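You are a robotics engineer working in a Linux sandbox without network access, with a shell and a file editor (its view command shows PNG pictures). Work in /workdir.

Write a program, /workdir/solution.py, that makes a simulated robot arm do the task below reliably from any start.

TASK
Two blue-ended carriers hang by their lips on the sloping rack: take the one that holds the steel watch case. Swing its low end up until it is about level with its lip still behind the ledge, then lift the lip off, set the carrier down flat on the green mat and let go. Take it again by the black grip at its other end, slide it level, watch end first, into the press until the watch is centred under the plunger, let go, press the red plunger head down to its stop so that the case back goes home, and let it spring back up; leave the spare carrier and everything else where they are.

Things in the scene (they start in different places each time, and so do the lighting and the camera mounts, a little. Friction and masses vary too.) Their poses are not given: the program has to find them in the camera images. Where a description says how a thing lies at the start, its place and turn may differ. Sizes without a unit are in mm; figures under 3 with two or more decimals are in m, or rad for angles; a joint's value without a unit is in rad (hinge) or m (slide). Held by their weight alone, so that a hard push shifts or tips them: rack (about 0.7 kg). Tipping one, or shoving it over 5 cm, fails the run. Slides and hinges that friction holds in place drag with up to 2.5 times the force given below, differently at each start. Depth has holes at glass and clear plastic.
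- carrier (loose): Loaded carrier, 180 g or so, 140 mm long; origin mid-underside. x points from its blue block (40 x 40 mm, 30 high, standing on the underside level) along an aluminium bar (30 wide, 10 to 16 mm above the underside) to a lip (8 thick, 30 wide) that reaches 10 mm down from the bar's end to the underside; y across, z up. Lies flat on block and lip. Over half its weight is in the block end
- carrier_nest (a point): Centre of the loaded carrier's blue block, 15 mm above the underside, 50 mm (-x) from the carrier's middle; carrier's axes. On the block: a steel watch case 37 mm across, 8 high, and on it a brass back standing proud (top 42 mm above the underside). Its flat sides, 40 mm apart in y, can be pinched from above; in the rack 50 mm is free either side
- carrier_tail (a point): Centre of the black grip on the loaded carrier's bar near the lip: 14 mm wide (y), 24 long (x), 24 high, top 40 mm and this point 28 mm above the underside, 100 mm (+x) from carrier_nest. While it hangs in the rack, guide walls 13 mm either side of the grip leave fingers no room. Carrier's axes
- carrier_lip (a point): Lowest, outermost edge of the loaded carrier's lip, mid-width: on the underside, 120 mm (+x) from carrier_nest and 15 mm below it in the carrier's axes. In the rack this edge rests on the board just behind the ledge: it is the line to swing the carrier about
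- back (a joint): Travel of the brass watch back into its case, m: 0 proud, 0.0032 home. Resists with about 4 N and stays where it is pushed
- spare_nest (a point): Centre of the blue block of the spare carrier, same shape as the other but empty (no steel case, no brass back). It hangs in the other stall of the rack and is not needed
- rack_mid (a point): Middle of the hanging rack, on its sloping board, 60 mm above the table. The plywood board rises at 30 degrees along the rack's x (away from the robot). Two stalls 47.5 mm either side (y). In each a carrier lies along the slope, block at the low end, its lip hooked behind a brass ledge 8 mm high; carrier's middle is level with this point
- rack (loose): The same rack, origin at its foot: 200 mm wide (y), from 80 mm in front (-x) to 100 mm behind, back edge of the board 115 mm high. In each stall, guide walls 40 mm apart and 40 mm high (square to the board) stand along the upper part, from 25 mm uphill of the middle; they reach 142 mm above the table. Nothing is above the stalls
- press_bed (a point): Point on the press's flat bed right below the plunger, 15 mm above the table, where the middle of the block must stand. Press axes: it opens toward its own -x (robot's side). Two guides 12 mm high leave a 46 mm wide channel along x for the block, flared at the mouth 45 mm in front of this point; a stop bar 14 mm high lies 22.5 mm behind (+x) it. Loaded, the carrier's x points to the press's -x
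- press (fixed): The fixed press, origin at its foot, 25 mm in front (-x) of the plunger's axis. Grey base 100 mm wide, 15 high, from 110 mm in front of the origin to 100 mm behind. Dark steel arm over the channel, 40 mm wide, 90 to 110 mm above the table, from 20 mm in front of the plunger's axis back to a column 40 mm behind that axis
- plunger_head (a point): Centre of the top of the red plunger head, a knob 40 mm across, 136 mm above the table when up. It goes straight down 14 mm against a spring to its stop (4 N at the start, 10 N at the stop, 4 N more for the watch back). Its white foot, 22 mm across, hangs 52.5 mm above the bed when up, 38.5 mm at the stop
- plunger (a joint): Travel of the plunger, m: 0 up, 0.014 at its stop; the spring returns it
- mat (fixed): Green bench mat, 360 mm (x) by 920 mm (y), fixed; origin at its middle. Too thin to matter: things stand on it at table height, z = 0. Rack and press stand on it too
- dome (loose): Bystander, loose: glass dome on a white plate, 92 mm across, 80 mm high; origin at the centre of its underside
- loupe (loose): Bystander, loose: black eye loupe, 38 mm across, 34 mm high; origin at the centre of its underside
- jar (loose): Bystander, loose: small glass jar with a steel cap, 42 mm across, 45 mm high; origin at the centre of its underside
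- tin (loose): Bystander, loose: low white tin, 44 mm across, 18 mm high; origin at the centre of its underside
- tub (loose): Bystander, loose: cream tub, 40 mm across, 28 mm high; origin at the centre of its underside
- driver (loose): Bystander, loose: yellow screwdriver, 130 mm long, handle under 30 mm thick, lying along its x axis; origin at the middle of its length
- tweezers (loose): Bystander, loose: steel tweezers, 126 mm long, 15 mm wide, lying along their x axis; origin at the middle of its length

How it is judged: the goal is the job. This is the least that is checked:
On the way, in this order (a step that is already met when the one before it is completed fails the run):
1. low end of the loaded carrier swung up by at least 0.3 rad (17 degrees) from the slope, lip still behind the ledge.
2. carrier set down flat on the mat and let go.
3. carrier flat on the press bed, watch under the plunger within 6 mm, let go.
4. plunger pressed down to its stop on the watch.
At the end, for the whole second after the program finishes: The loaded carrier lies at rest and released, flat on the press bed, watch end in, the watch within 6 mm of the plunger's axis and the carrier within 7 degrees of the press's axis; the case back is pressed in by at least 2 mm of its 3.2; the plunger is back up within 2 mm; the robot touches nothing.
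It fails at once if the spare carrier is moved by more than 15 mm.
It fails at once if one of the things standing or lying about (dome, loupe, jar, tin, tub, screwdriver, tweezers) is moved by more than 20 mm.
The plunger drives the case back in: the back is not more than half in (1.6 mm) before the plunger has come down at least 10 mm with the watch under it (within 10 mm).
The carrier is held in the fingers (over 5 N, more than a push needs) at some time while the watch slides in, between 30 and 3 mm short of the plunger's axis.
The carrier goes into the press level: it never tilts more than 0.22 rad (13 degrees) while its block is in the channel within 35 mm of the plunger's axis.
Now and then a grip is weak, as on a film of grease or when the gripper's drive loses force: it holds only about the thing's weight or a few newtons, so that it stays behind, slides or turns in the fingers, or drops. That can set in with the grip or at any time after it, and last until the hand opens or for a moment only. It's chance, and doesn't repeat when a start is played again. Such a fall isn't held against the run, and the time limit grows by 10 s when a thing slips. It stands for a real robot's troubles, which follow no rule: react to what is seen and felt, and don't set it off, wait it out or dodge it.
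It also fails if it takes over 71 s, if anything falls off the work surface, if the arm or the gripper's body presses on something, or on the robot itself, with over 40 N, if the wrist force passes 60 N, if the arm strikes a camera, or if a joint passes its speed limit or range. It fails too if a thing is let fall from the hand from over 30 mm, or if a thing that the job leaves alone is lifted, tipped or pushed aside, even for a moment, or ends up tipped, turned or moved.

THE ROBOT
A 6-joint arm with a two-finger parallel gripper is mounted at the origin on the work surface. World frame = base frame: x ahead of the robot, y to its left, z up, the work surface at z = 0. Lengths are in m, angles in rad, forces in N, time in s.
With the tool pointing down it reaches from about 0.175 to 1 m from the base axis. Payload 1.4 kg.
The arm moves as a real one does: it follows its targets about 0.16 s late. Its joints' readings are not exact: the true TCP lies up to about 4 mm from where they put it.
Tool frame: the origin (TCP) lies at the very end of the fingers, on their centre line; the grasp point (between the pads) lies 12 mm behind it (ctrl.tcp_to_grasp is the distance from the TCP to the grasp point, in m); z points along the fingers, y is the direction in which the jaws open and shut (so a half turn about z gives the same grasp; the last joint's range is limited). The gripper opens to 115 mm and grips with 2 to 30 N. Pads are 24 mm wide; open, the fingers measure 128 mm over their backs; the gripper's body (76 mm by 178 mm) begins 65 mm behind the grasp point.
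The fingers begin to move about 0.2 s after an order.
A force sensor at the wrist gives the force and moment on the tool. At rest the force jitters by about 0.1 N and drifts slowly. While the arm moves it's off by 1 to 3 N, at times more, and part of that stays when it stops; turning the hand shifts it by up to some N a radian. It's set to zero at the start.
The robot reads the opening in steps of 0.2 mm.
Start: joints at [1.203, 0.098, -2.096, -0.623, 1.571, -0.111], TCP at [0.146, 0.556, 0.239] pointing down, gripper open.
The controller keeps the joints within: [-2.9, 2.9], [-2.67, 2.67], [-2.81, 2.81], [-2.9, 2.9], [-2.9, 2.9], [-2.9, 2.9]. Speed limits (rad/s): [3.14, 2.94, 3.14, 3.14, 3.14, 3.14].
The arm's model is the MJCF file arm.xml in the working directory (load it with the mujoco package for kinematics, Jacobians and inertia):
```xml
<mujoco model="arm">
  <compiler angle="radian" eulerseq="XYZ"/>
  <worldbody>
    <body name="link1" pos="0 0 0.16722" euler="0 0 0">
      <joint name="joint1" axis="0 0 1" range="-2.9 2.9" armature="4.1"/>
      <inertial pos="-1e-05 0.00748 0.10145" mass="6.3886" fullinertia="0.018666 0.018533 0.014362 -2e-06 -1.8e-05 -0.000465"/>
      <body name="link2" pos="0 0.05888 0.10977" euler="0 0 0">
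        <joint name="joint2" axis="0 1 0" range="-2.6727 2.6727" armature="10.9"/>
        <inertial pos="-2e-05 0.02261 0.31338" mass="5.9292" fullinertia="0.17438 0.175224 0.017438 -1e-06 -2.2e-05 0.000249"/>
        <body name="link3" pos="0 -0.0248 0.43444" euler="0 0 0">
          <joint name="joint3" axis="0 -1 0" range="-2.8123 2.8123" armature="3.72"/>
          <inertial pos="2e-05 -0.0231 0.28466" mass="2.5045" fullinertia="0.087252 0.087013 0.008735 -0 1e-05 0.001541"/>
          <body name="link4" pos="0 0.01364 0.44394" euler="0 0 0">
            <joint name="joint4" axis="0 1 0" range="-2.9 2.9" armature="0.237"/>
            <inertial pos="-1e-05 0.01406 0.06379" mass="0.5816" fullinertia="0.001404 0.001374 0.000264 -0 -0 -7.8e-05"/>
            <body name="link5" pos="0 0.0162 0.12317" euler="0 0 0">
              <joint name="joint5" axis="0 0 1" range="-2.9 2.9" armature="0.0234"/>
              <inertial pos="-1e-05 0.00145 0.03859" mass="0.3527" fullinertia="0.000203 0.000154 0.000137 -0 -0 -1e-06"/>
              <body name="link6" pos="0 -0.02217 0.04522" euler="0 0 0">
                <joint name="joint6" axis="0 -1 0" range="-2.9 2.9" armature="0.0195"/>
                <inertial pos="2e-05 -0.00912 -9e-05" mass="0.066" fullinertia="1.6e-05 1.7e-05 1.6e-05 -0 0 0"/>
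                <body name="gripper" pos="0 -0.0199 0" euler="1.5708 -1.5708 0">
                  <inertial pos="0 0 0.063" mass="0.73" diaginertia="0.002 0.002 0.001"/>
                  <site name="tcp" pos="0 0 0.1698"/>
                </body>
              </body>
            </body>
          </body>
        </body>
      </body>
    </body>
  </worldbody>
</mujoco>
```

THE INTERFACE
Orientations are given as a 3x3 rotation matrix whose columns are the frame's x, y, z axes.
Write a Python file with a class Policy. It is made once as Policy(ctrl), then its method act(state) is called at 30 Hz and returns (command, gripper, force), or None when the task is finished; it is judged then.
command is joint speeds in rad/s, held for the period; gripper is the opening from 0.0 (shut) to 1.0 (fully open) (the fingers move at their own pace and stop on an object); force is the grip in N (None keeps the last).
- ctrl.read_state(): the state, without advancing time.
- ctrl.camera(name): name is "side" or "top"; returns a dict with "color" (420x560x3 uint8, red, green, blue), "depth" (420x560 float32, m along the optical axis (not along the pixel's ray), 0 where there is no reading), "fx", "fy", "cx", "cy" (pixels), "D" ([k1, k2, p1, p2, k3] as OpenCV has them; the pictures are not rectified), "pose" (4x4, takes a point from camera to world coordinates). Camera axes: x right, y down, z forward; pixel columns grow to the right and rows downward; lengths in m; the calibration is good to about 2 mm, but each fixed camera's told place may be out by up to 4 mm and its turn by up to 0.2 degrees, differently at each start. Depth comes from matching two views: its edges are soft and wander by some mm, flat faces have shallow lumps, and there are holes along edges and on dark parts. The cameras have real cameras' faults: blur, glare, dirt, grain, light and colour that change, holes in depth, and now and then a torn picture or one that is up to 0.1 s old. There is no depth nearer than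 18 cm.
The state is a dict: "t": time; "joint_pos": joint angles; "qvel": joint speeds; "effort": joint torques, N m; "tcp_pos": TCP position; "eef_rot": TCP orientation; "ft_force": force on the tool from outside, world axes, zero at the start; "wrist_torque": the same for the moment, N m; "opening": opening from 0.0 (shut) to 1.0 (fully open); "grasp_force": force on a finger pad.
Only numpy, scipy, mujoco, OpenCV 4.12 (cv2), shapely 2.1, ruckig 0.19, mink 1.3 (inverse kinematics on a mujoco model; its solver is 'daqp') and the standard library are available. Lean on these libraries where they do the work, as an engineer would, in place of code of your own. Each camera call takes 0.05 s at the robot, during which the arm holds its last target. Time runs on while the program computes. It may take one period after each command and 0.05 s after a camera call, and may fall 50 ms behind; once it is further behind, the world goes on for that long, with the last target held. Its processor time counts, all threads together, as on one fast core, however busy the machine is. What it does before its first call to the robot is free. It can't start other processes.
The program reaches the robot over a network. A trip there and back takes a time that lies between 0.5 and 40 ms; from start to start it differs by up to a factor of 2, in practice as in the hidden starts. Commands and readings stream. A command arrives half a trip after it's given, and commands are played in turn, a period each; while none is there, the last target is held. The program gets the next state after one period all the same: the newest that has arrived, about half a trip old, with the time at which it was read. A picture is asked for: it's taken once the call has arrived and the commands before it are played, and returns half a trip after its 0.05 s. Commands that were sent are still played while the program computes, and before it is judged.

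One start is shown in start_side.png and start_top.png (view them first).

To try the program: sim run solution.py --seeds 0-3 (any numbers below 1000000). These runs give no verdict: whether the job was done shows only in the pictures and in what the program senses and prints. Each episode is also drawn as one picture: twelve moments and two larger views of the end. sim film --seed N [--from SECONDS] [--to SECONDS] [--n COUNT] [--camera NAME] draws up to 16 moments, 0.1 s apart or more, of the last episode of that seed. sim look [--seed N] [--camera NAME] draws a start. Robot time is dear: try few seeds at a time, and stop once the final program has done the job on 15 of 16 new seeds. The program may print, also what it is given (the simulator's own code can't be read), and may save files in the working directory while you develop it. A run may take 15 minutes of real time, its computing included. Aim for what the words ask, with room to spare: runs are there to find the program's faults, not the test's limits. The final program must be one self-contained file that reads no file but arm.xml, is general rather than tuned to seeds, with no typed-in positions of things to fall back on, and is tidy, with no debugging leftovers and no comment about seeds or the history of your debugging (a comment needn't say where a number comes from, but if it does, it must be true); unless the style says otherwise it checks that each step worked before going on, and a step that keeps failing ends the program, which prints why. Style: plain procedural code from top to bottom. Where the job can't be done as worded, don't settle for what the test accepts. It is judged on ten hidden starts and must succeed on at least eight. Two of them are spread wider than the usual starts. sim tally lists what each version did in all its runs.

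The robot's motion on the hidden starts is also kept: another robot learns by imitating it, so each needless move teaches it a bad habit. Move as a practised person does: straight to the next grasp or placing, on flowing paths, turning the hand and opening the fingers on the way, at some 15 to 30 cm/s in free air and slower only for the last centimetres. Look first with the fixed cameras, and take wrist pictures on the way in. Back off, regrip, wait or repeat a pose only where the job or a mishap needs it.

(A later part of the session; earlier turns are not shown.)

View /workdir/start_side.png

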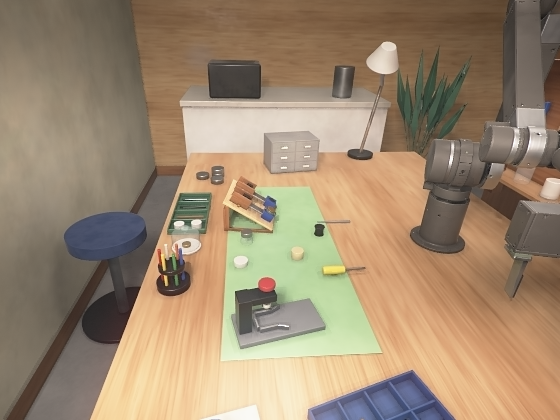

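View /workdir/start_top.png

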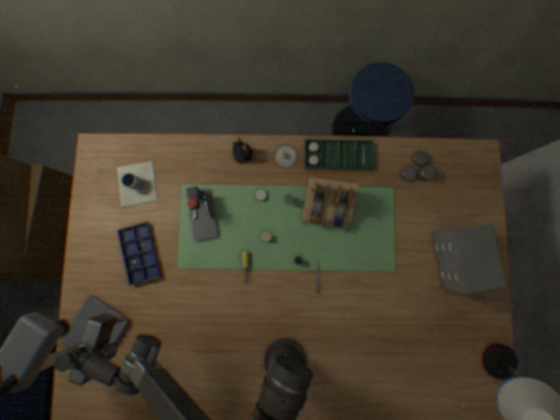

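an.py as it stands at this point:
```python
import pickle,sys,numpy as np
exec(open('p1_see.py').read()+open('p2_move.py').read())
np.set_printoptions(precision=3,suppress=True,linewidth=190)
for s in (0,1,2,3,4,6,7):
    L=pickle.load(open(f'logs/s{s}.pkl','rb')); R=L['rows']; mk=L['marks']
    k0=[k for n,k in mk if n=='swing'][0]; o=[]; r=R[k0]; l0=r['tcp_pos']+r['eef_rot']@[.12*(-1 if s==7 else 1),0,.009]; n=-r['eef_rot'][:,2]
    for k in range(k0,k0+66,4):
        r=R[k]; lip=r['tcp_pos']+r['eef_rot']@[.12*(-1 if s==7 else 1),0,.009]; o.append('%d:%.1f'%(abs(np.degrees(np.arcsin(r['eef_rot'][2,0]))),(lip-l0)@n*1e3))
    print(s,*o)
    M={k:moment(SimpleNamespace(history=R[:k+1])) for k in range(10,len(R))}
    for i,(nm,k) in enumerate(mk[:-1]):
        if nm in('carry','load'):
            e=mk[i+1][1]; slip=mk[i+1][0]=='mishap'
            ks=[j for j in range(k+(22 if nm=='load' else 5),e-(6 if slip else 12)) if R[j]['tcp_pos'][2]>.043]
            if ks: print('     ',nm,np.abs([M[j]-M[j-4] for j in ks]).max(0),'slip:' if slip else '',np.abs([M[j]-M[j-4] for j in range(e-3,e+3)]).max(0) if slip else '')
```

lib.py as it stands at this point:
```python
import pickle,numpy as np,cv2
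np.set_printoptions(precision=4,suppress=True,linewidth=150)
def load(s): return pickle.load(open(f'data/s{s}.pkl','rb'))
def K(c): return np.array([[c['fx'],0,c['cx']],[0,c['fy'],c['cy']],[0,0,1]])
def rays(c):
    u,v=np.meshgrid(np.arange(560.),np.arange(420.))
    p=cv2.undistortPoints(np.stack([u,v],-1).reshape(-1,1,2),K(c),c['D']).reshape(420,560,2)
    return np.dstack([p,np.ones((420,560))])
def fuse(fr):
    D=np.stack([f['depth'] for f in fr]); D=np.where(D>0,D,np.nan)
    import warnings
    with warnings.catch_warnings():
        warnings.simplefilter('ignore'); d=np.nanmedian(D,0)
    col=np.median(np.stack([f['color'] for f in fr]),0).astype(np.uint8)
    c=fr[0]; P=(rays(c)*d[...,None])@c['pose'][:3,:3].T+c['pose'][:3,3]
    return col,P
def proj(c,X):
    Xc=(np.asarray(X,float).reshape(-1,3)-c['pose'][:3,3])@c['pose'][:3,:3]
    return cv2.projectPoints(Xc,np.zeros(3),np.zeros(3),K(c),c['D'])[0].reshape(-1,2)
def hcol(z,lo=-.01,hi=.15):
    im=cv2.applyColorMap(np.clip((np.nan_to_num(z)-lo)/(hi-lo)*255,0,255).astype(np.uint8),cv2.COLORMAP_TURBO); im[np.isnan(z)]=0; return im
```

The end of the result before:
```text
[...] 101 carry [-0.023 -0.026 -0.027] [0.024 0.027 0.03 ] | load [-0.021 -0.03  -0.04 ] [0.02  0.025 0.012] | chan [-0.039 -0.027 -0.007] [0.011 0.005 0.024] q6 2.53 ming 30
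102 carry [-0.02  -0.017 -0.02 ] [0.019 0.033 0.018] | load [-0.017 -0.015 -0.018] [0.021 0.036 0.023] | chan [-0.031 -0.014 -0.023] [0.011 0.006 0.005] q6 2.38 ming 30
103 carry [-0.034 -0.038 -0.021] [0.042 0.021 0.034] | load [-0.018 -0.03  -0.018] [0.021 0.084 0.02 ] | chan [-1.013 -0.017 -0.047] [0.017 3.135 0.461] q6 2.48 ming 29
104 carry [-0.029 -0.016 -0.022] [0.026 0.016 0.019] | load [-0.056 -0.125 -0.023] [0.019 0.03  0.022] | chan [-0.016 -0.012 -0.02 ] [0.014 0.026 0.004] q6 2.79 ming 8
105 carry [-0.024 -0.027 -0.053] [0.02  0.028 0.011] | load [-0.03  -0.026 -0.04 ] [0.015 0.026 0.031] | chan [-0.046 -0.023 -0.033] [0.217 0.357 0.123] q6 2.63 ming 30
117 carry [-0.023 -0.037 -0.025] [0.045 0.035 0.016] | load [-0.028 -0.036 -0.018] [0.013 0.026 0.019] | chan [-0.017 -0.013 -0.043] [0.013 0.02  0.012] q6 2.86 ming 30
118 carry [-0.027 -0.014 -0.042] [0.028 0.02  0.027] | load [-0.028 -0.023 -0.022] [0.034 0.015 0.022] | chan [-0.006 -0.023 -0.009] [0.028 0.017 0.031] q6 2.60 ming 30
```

```bash
cd /workdir; cat > an.py <<'E'
import pickle,sys,numpy as np
np.set_printoptions(precision=2,suppress=True,linewidth=190)
for s in (100,103):
    L=pickle.load(open(f'logs/s{s}.pkl','rb')); R=L['rows']; N=[n for n in L['notes'] if n[1]=='chan']; e=R[N[-1][0]]
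    for k,n,v in N:
        r=R[k]
        if abs(v).max()>.06: print(s,round(r['t'],2),e['eef_rot'].T@(r['tcp_pos']-e['tcp_pos'])*1e3,e['eef_rot'].T@(r['pose'][:3]-e['tcp_pos'])*1e3,v,e['eef_rot'].T@(r['ft_force']-R[N[0][0]]['ft_force']),round(r['opening']*115,1))
E
python an.py; python - <<'E'
import pickle,numpy as np,cv2
ims=[]
for s in (101,103,104,105,117,118):
    a,b=pickle.load(open(f'/workdir/logs/s{s}.pkl','rb'))['ba']
    ims.append(cv2.resize(np.hstack([a,b])[:150,:,::-1],(1500,330),interpolation=cv2.INTER_CUBIC))
cv2.imwrite('/workdir/pics/a.png',np.clip(np.vstack(ims),0,255).astype(np.uint8))
E
```

View /workdir/pics/a.png

```text
100 14.82 [54.12 -6.79 -0.28] [45.04 -6.91 -0.37] [-0.07  0.04 -0.04] [ 0.94  3.34 -1.67] 13.9
100 14.85 [52.79 -6.45  0.  ] [43.54 -6.83 -0.37] [-0.22  0.12 -0.11] [ 1.95  3.73 -0.65] 13.9
100 14.88 [51.41 -6.14  0.24] [42.54 -6.67 -0.38] [-0.35  0.22 -0.18] [ 2.04  4.87 -0.91] 13.9
100 14.92 [50.01 -5.89  0.44] [41.82 -6.41 -0.38] [-0.5   0.31 -0.27] [ 2.32  4.81 -0.91] 13.9
100 14.95 [48.6  -5.66  0.62] [41.28 -6.08 -0.38] [-0.6   0.38 -0.33] [ 2.35  5.59 -0.96] 13.9
100 14.98 [47.21 -5.45  0.78] [40.82 -5.64 -0.39] [-0.78  0.46 -0.43] [ 3.71  6.06 -0.09] 13.9
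100 15.02 [45.88 -5.29  0.87] [40.45 -5.14 -0.39] [-0.88  0.51 -0.48] [ 4.    6.68 -0.15] 13.9
100 15.05 [45.23 -5.2   1.05] [40.12 -4.64 -0.39] [-0.99  0.59 -0.55] [ 9.5   7.45 -2.87] 13.9
100 15.08 [45.07 -5.08  1.3 ] [39.82 -4.13 -0.39] [-1.11  0.98 -0.58] [14.    7.28 -4.14] 13.9
100 15.12 [45.02 -4.84  1.53] [39.53 -3.63 -0.39] [-1.26  1.57 -0.61] [15.68  7.89 -5.28] 13.9
100 15.15 [44.95 -4.7   1.59] [39.26 -3.13 -0.39] [-1.34  2.23 -0.6 ] [18.01  7.9  -5.95] 13.9
100 15.18 [44.88 -4.62  1.58] [38.98 -2.63 -0.4 ] [-1.37  2.65 -0.58] [19.39  8.   -6.69] 13.9
100 15.22 [44.82 -4.47  1.62] [38.7  -2.13 -0.4 ] [-1.39  2.95 -0.57] [20.56  7.83 -7.31] 13.9
100 15.25 [44.77 -4.21  1.73] [38.41 -1.63 -0.4 ] [-1.42  3.2  -0.57] [21.12  7.24 -7.74] 13.9
100 15.28 [44.71 -3.9   1.85] [38.12 -1.13 -0.4 ] [-1.42  3.38 -0.54] [21.89  6.9  -8.71] 13.9
100 15.32 [43.3  -3.29  1.78] [37.81 -0.63 -0.4 ] [-1.36  3.44 -0.5 ] [ 1.09  1.83 -1.18] 13.9
100 15.35 [41.08 -2.99  1.09] [37.49 -0.26 -0.4 ] [-0.96  2.28 -0.37] [ 1.11  1.7  -1.56] 13.9
100 15.38 [39.95 -2.76  0.76] [37.07 -0.03 -0.41] [-0.57  1.18 -0.25] [-0.27  1.13 -0.17] 13.9
100 15.42 [39.09 -2.41  0.56] [36.49  0.06 -0.41] [-0.2   0.07 -0.12] [-0.81  1.12 -1.  ] 13.9
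100 15.45 [38.36 -2.06  0.35] [35.53  0.07 -0.41] [-0.13  0.09 -0.06] [-0.77  1.2   0.11] 13.9
100 17.18 [ 0.1  -0.06 -0.41] [-3.9   0.13 -0.6 ] [-0.02  0.22  0.01] [ 4.97  0.91 -1.21] 13.9
100 17.22 [ 0.05 -0.   -0.18] [-4.44  0.13 -0.6 ] [-0.03  0.54  0.02] [ 6.35  1.03 -1.55] 13.9
100 17.25 [0. 0. 0.] [-4.34  0.12 -0.54] [-0.05  0.96  0.04] [ 7.7   1.18 -1.67] 13.9
103 16.73 [-48.89  -4.    -0.81] [-39.81  -4.13  -0.88] [-0.08  0.03  0.04] [-1.77  0.99 -0.51] 13.9
103 16.77 [-47.65  -3.74  -0.6 ] [-38.31  -4.06  -0.89] [-0.22  0.13  0.11] [-1.24  2.73 -0.14] 13.9
103 16.8 [-46.46  -3.48  -0.37] [-37.31  -3.86  -0.89] [-0.4   0.26  0.22] [-1.92  3.46 -0.05] 13.9
103 16.83 [-45.25  -3.23  -0.16] [-36.66  -3.54  -0.89] [-0.59  0.37  0.32] [-3.07  3.92 -1.19] 13.9
103 16.87 [-44.76  -3.05   0.42] [-36.19  -3.11  -0.89] [-0.76  0.5   0.42] [-14.87   4.56  -4.33] 13.9
103 16.9 [-44.56  -2.83   1.16] [-35.81  -2.63  -0.9 ] [-0.93  1.14  0.46] [-15.99   4.73  -4.71] 13.9
103 16.93 [-44.46  -2.63   1.83] [-35.46  -2.2   -0.9 ] [-1.    1.84  0.42] [-19.51   4.43  -6.51] 13.9
103 16.97 [-44.44  -2.49   2.38] [-35.08  -1.87  -0.9 ] [-1.01  2.67  0.33] [-25.64   4.46 -11.68] 13.9
103 17.0 [-42.05  -2.43   1.53] [-34.62  -1.68  -0.9 ] [-0.96  3.13  0.22] [ 0.68 -0.93 -0.52] 13.9
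103 17.03 [-39.93  -2.4    0.73] [-33.98  -1.53  -0.9 ] [-0.7   2.21  0.17] [-1.3   1.58  0.31] 13.9
103 17.07 [-37.74  -2.39  -0.09] [-33.23  -1.36  -0.91] [-0.57  1.24  0.2 ] [-0.6   1.74 -0.54] 13.9
103 17.1 [-36.09  -2.33  -0.67] [-32.53  -1.11  -0.91] [-0.45  0.04  0.27] [-0.81  1.07 -0.18] 13.9
103 17.13 [-34.9   -2.21  -1.09] [-31.99  -0.82  -0.91] [-0.55  0.14  0.3 ] [-0.37  0.86 -0.03] 13.9
103 17.17 [-34.12  -2.09  -1.31] [-31.48  -0.57  -0.91] [-0.5   0.1   0.27] [ 0.15  1.02 -0.56] 13.9
103 17.2 [-33.63  -1.94  -1.36] [-30.93  -0.37  -0.92] [-0.42  0.09  0.22] [-0.03  0.41 -0.73] 13.9
103 17.23 [-33.21  -1.79  -1.36] [-30.29  -0.24  -0.92] [-0.31  0.06  0.16] [-0.07 -0.43 -0.85] 13.9
103 17.27 [-32.78  -1.63  -1.33] [-29.49  -0.18  -0.92] [-0.19  0.03  0.11] [ 0.06 -0.54 -0.26] 13.9
103 17.3 [-32.31  -1.41  -1.29] [-28.47  -0.18  -0.93] [-0.09  0.02  0.05] [ 0.08 -0.86 -0.51] 13.9
103 18.97 [-0.05 -0.07 -0.58] [ 3.95 -0.15 -1.06] [-0.02  0.34 -0.01] [-4.41 -1.14 -1.37] 13.9
103 19.0 [-0.03 -0.02 -0.28] [ 4.48 -0.15 -1.06] [-0.01  0.6  -0.03] [-6.91 -1.19 -1.52] 13.9
103 19.03 [0. 0. 0.] [ 4.38 -0.15 -1.01] [ 0.    0.97 -0.05] [-8.64 -0.7  -1.75] 13.9
```

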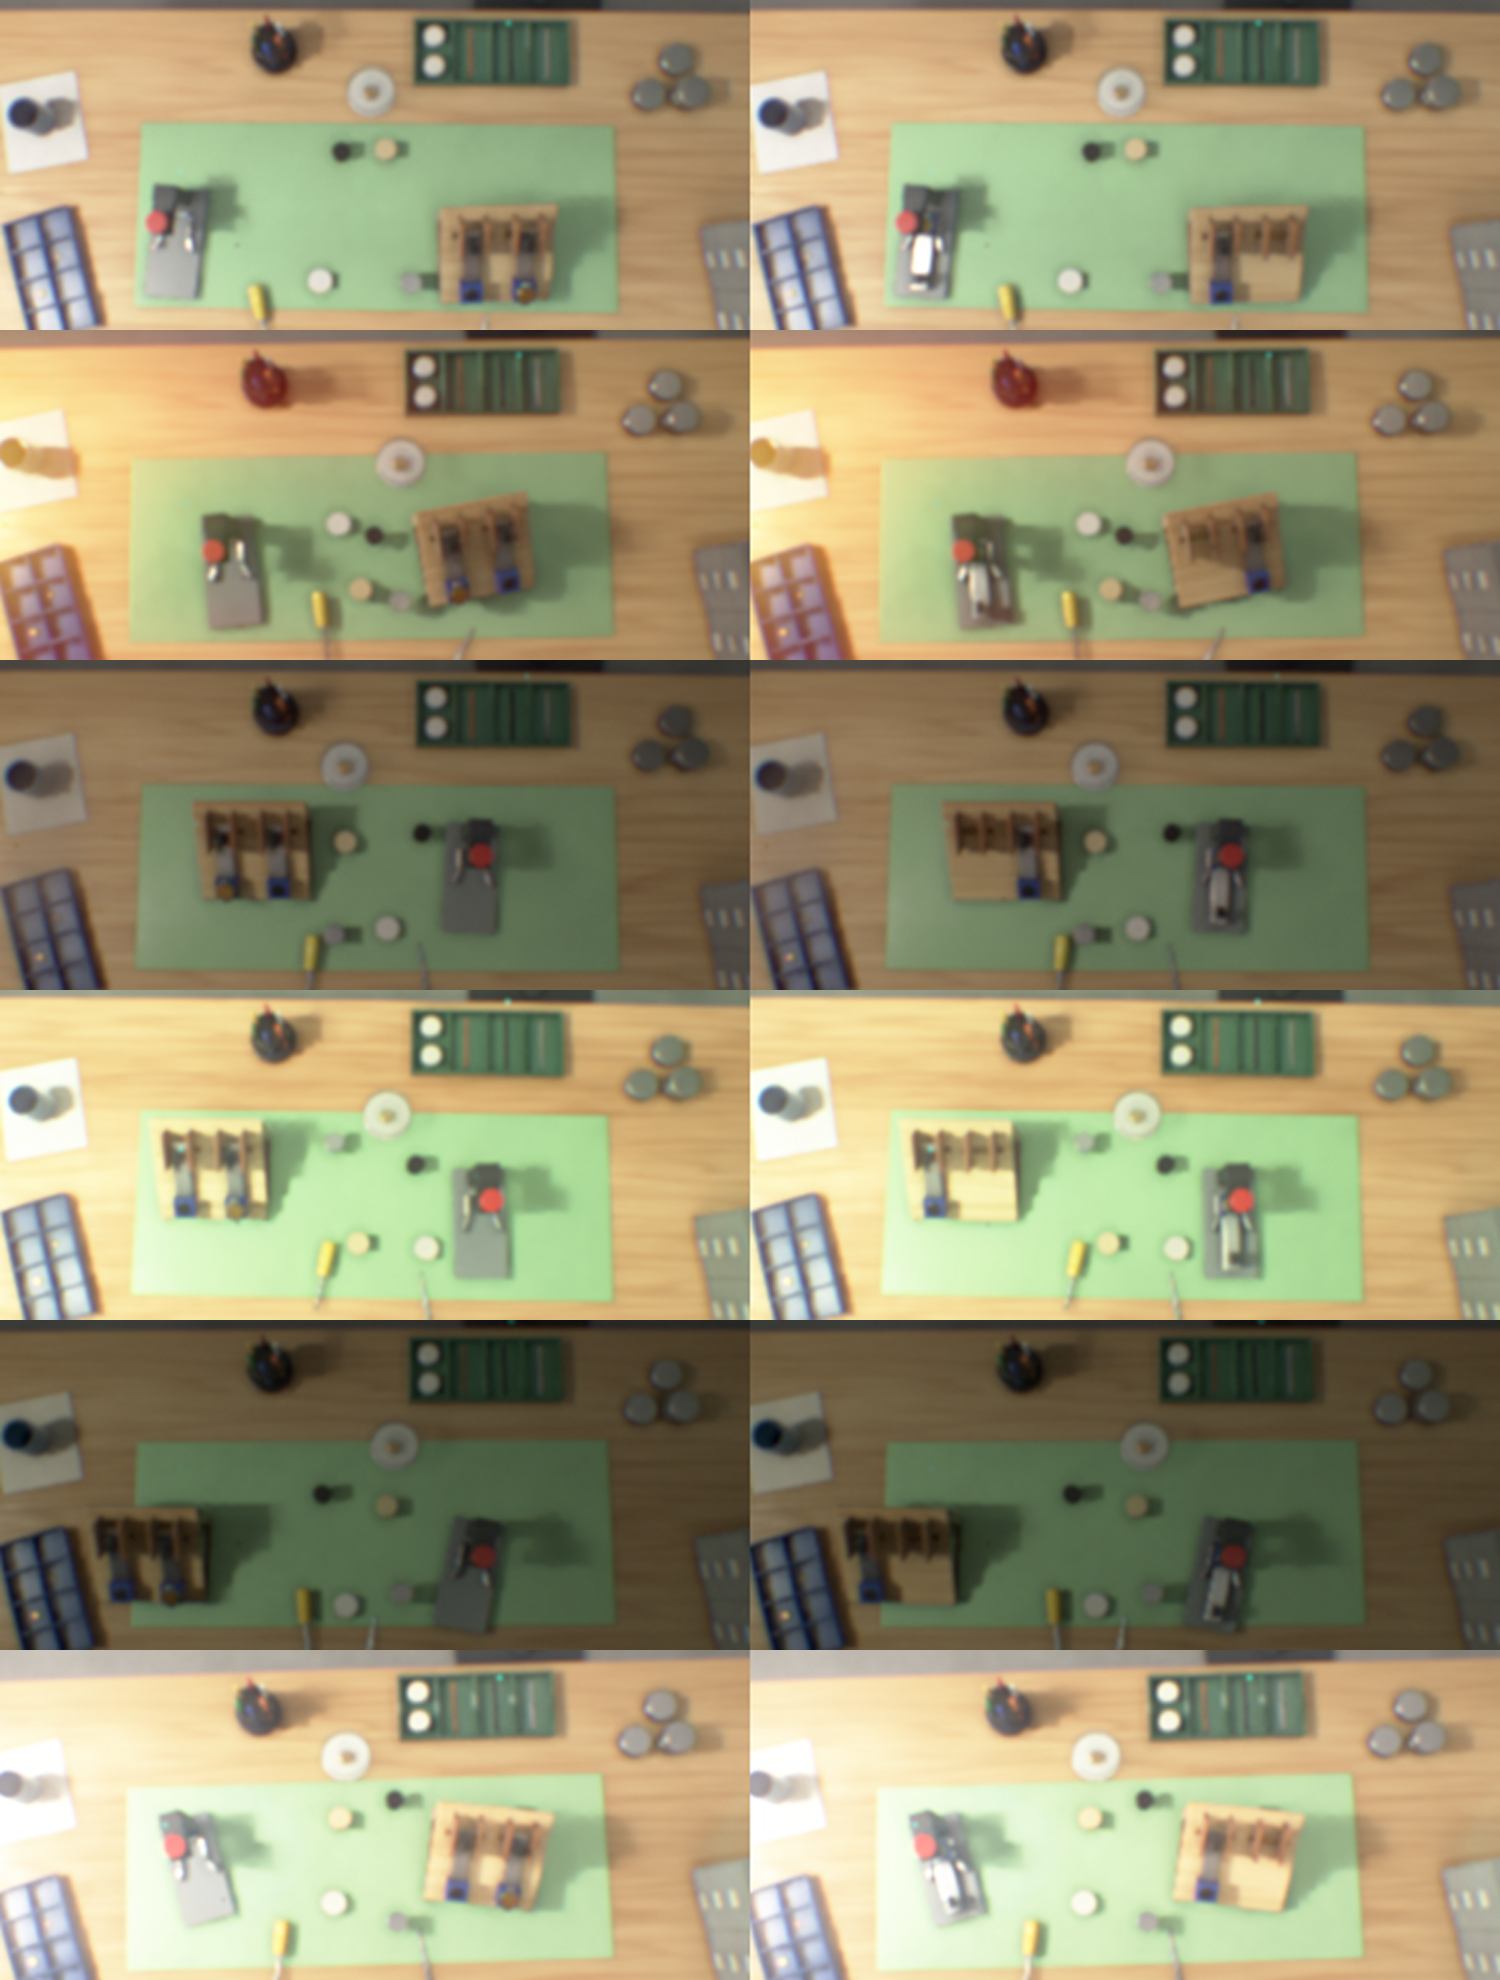

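```bash
cd /workdir; cat > tb.py <<'E'
from lib import load
exec(open('p1_see.py').read())
np.set_printoptions(precision=1,suppress=True,linewidth=190)
class C:
    def __init__(s,d): s.d={k:list(d[k]) for k in('top','side')}
    def camera(s,n): s.d[n].append(s.d[n].pop(0)); return s.d[n][-1]
_a=agreed; D={}
def agreed(p,w): D[w]=p; return _a(p,w)
T=[]
for s in list(range(8))+list(range(100,124)):
    sc=survey(C(load(s))); o=[]
    for v,p in zip(sc.first_views,D['press']):
        u=project(v,np.r_[p[:2],.131]); r,g,b=cv2.split(v.color); red=r-(g+b)/2
        uu,vv=np.meshgrid(np.arange(red.shape[1]),np.arange(red.shape[0])); rad=.02*v.K[0,0]/np.linalg.norm(v.pose[:3,3]-np.r_[p[:2],.13])
        near=np.hypot(uu-u[0],vv-u[1])<rad*1.7+1; red=np.minimum(r-g,r-b)-np.abs(g-b); m=near&(red>.5*red[near].max()); c=np.array([uu[m].mean(),vv[m].mean()])
        ray=v.pose[:3,:3]@np.r_[cv2.undistortPoints(c.reshape(1,1,2),v.K,v.D).ravel(),1]; X=v.pose[:3,3]+ray*(.131-v.pose[2,3])/ray[2]
        o+=list((X[:2]-p[:2])*1e3)
    T.append([sc.press[1]*1e3,*o,*((D['press'][0]-D['press'][1])[:2]*1e3),s])
T=np.array(T); T=T[T[:,0].argsort()]; print(T); print(T[T[:,0]<0].mean(0),T[T[:,0]<0].std(0)); print(T[T[:,0]>0].mean(0),T[T[:,0]>0].std(0))
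E
OMP_NUM_THREADS=1 python tb.py
```

```text
[[-409.6    0.3   -1.1    6.    11.7    3.3    1.1  108. ]
 [-377.7    0.4    2.3   -3.    -0.7   -5.2    6.9  122. ]
 [-374.4   -2.9    3.    -3.8   13.8   -3.8    3.   100. ]
 [-373.4   -1.1    4.5    4.4   13.2    8.4   -0.6    0. ]
 [-359.2   -0.6    2.7    0.8   -5.9    5.4    4.2  102. ]
 [-358.6   -1.1    1.7   -4.4    2.1   -1.1   -2.3    6. ]
 [-345.1    0.4    3.6   -2.5    0.4   -5.5   -6.5  116. ]
 [-341.6   -0.8    0.4    3.8   11.1    0.8    2.8    5. ]
 [-337.5    1.2    2.1    3.9   -7.9    4.7   -6.6  106. ]
 [-334.9   -0.2    2.5   -0.4   21.6    0.1    2.1  119. ]
 [-327.6   -1.9    1.7   -2.5   -0.9    4.4    7.   112. ]
 [-308.1    0.3    0.5    3.7    9.2   -9.1   -5.   121. ]
 [-252.8    2.2    3.4   -2.3    9.5   -4.9   -4.4    2. ]
 [-241.6   -2.     2.5    1.5    4.9   -0.6   -4.1  111. ]
 [-224.8   -2.     2.3    1.7    9.6    1.7   -0.2  107. ]
 [-221.9   -3.     2.6   -1.     6.4    1.3    1.9    4. ]
 [-205.     0.5    0.8    2.2    6.4    1.5    4.8  113. ]
 [-201.9    0.     2.     1.7    0.9    5.     2.6  105. ]
 [-195.9    0.4    2.8    0.7    3.6   -2.    -3.6  120. ]
 [-190.2   -0.9    1.3    2.1   13.8    1.1    8.6  117. ]
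 [-175.4    1.3    1.     2.8   -4.2   -0.8   -3.   104. ]
 [ 214.1   -1.9   -0.6    0.3    0.5    3.7   -1.8    3. ]
 [ 240.9    2.8    0.1    2.3   -3.6   -8.3    0.7  110. ]
 [ 243.3    0.2    1.1    4.     5.    -7.1    4.9  115. ]
 [ 245.1   -1.5   -0.5    1.9    2.7    5.4    4.5  123. ]
 [ 273.1    0.5   -2.6    0.6    4.6    2.7    8.9  103. ]
 [ 303.9   -0.4   -0.4    2.1    4.2    1.8   -1.     7. ]
 [ 333.1    0.7   -3.7    2.7    4.2    1.     3.5  118. ]
 [ 363.7    2.4   -1.8    1.9    4.4   -1.1   -9.9  109. ]
 [ 372.     0.4   -2.8    1.3    1.7   -1.9    0.2  114. ]
 [ 377.    -1.1   -2.5    1.1    2.9    2.4    4.1  101. ]
 [ 404.4    2.2   -2.     2.9    1.3   -5.5    6.     1. ]]
[-293.2   -0.5    2.     0.7    5.6    0.2    0.4   85.7] [74.5  1.3  1.2  2.9  7.3  4.2  4.5 46.4]
[306.4   0.4  -1.4   1.9   2.5  -0.6   1.8  82.2] [63.6  1.5  1.4  1.   2.4  4.4  4.8 48.5]
```

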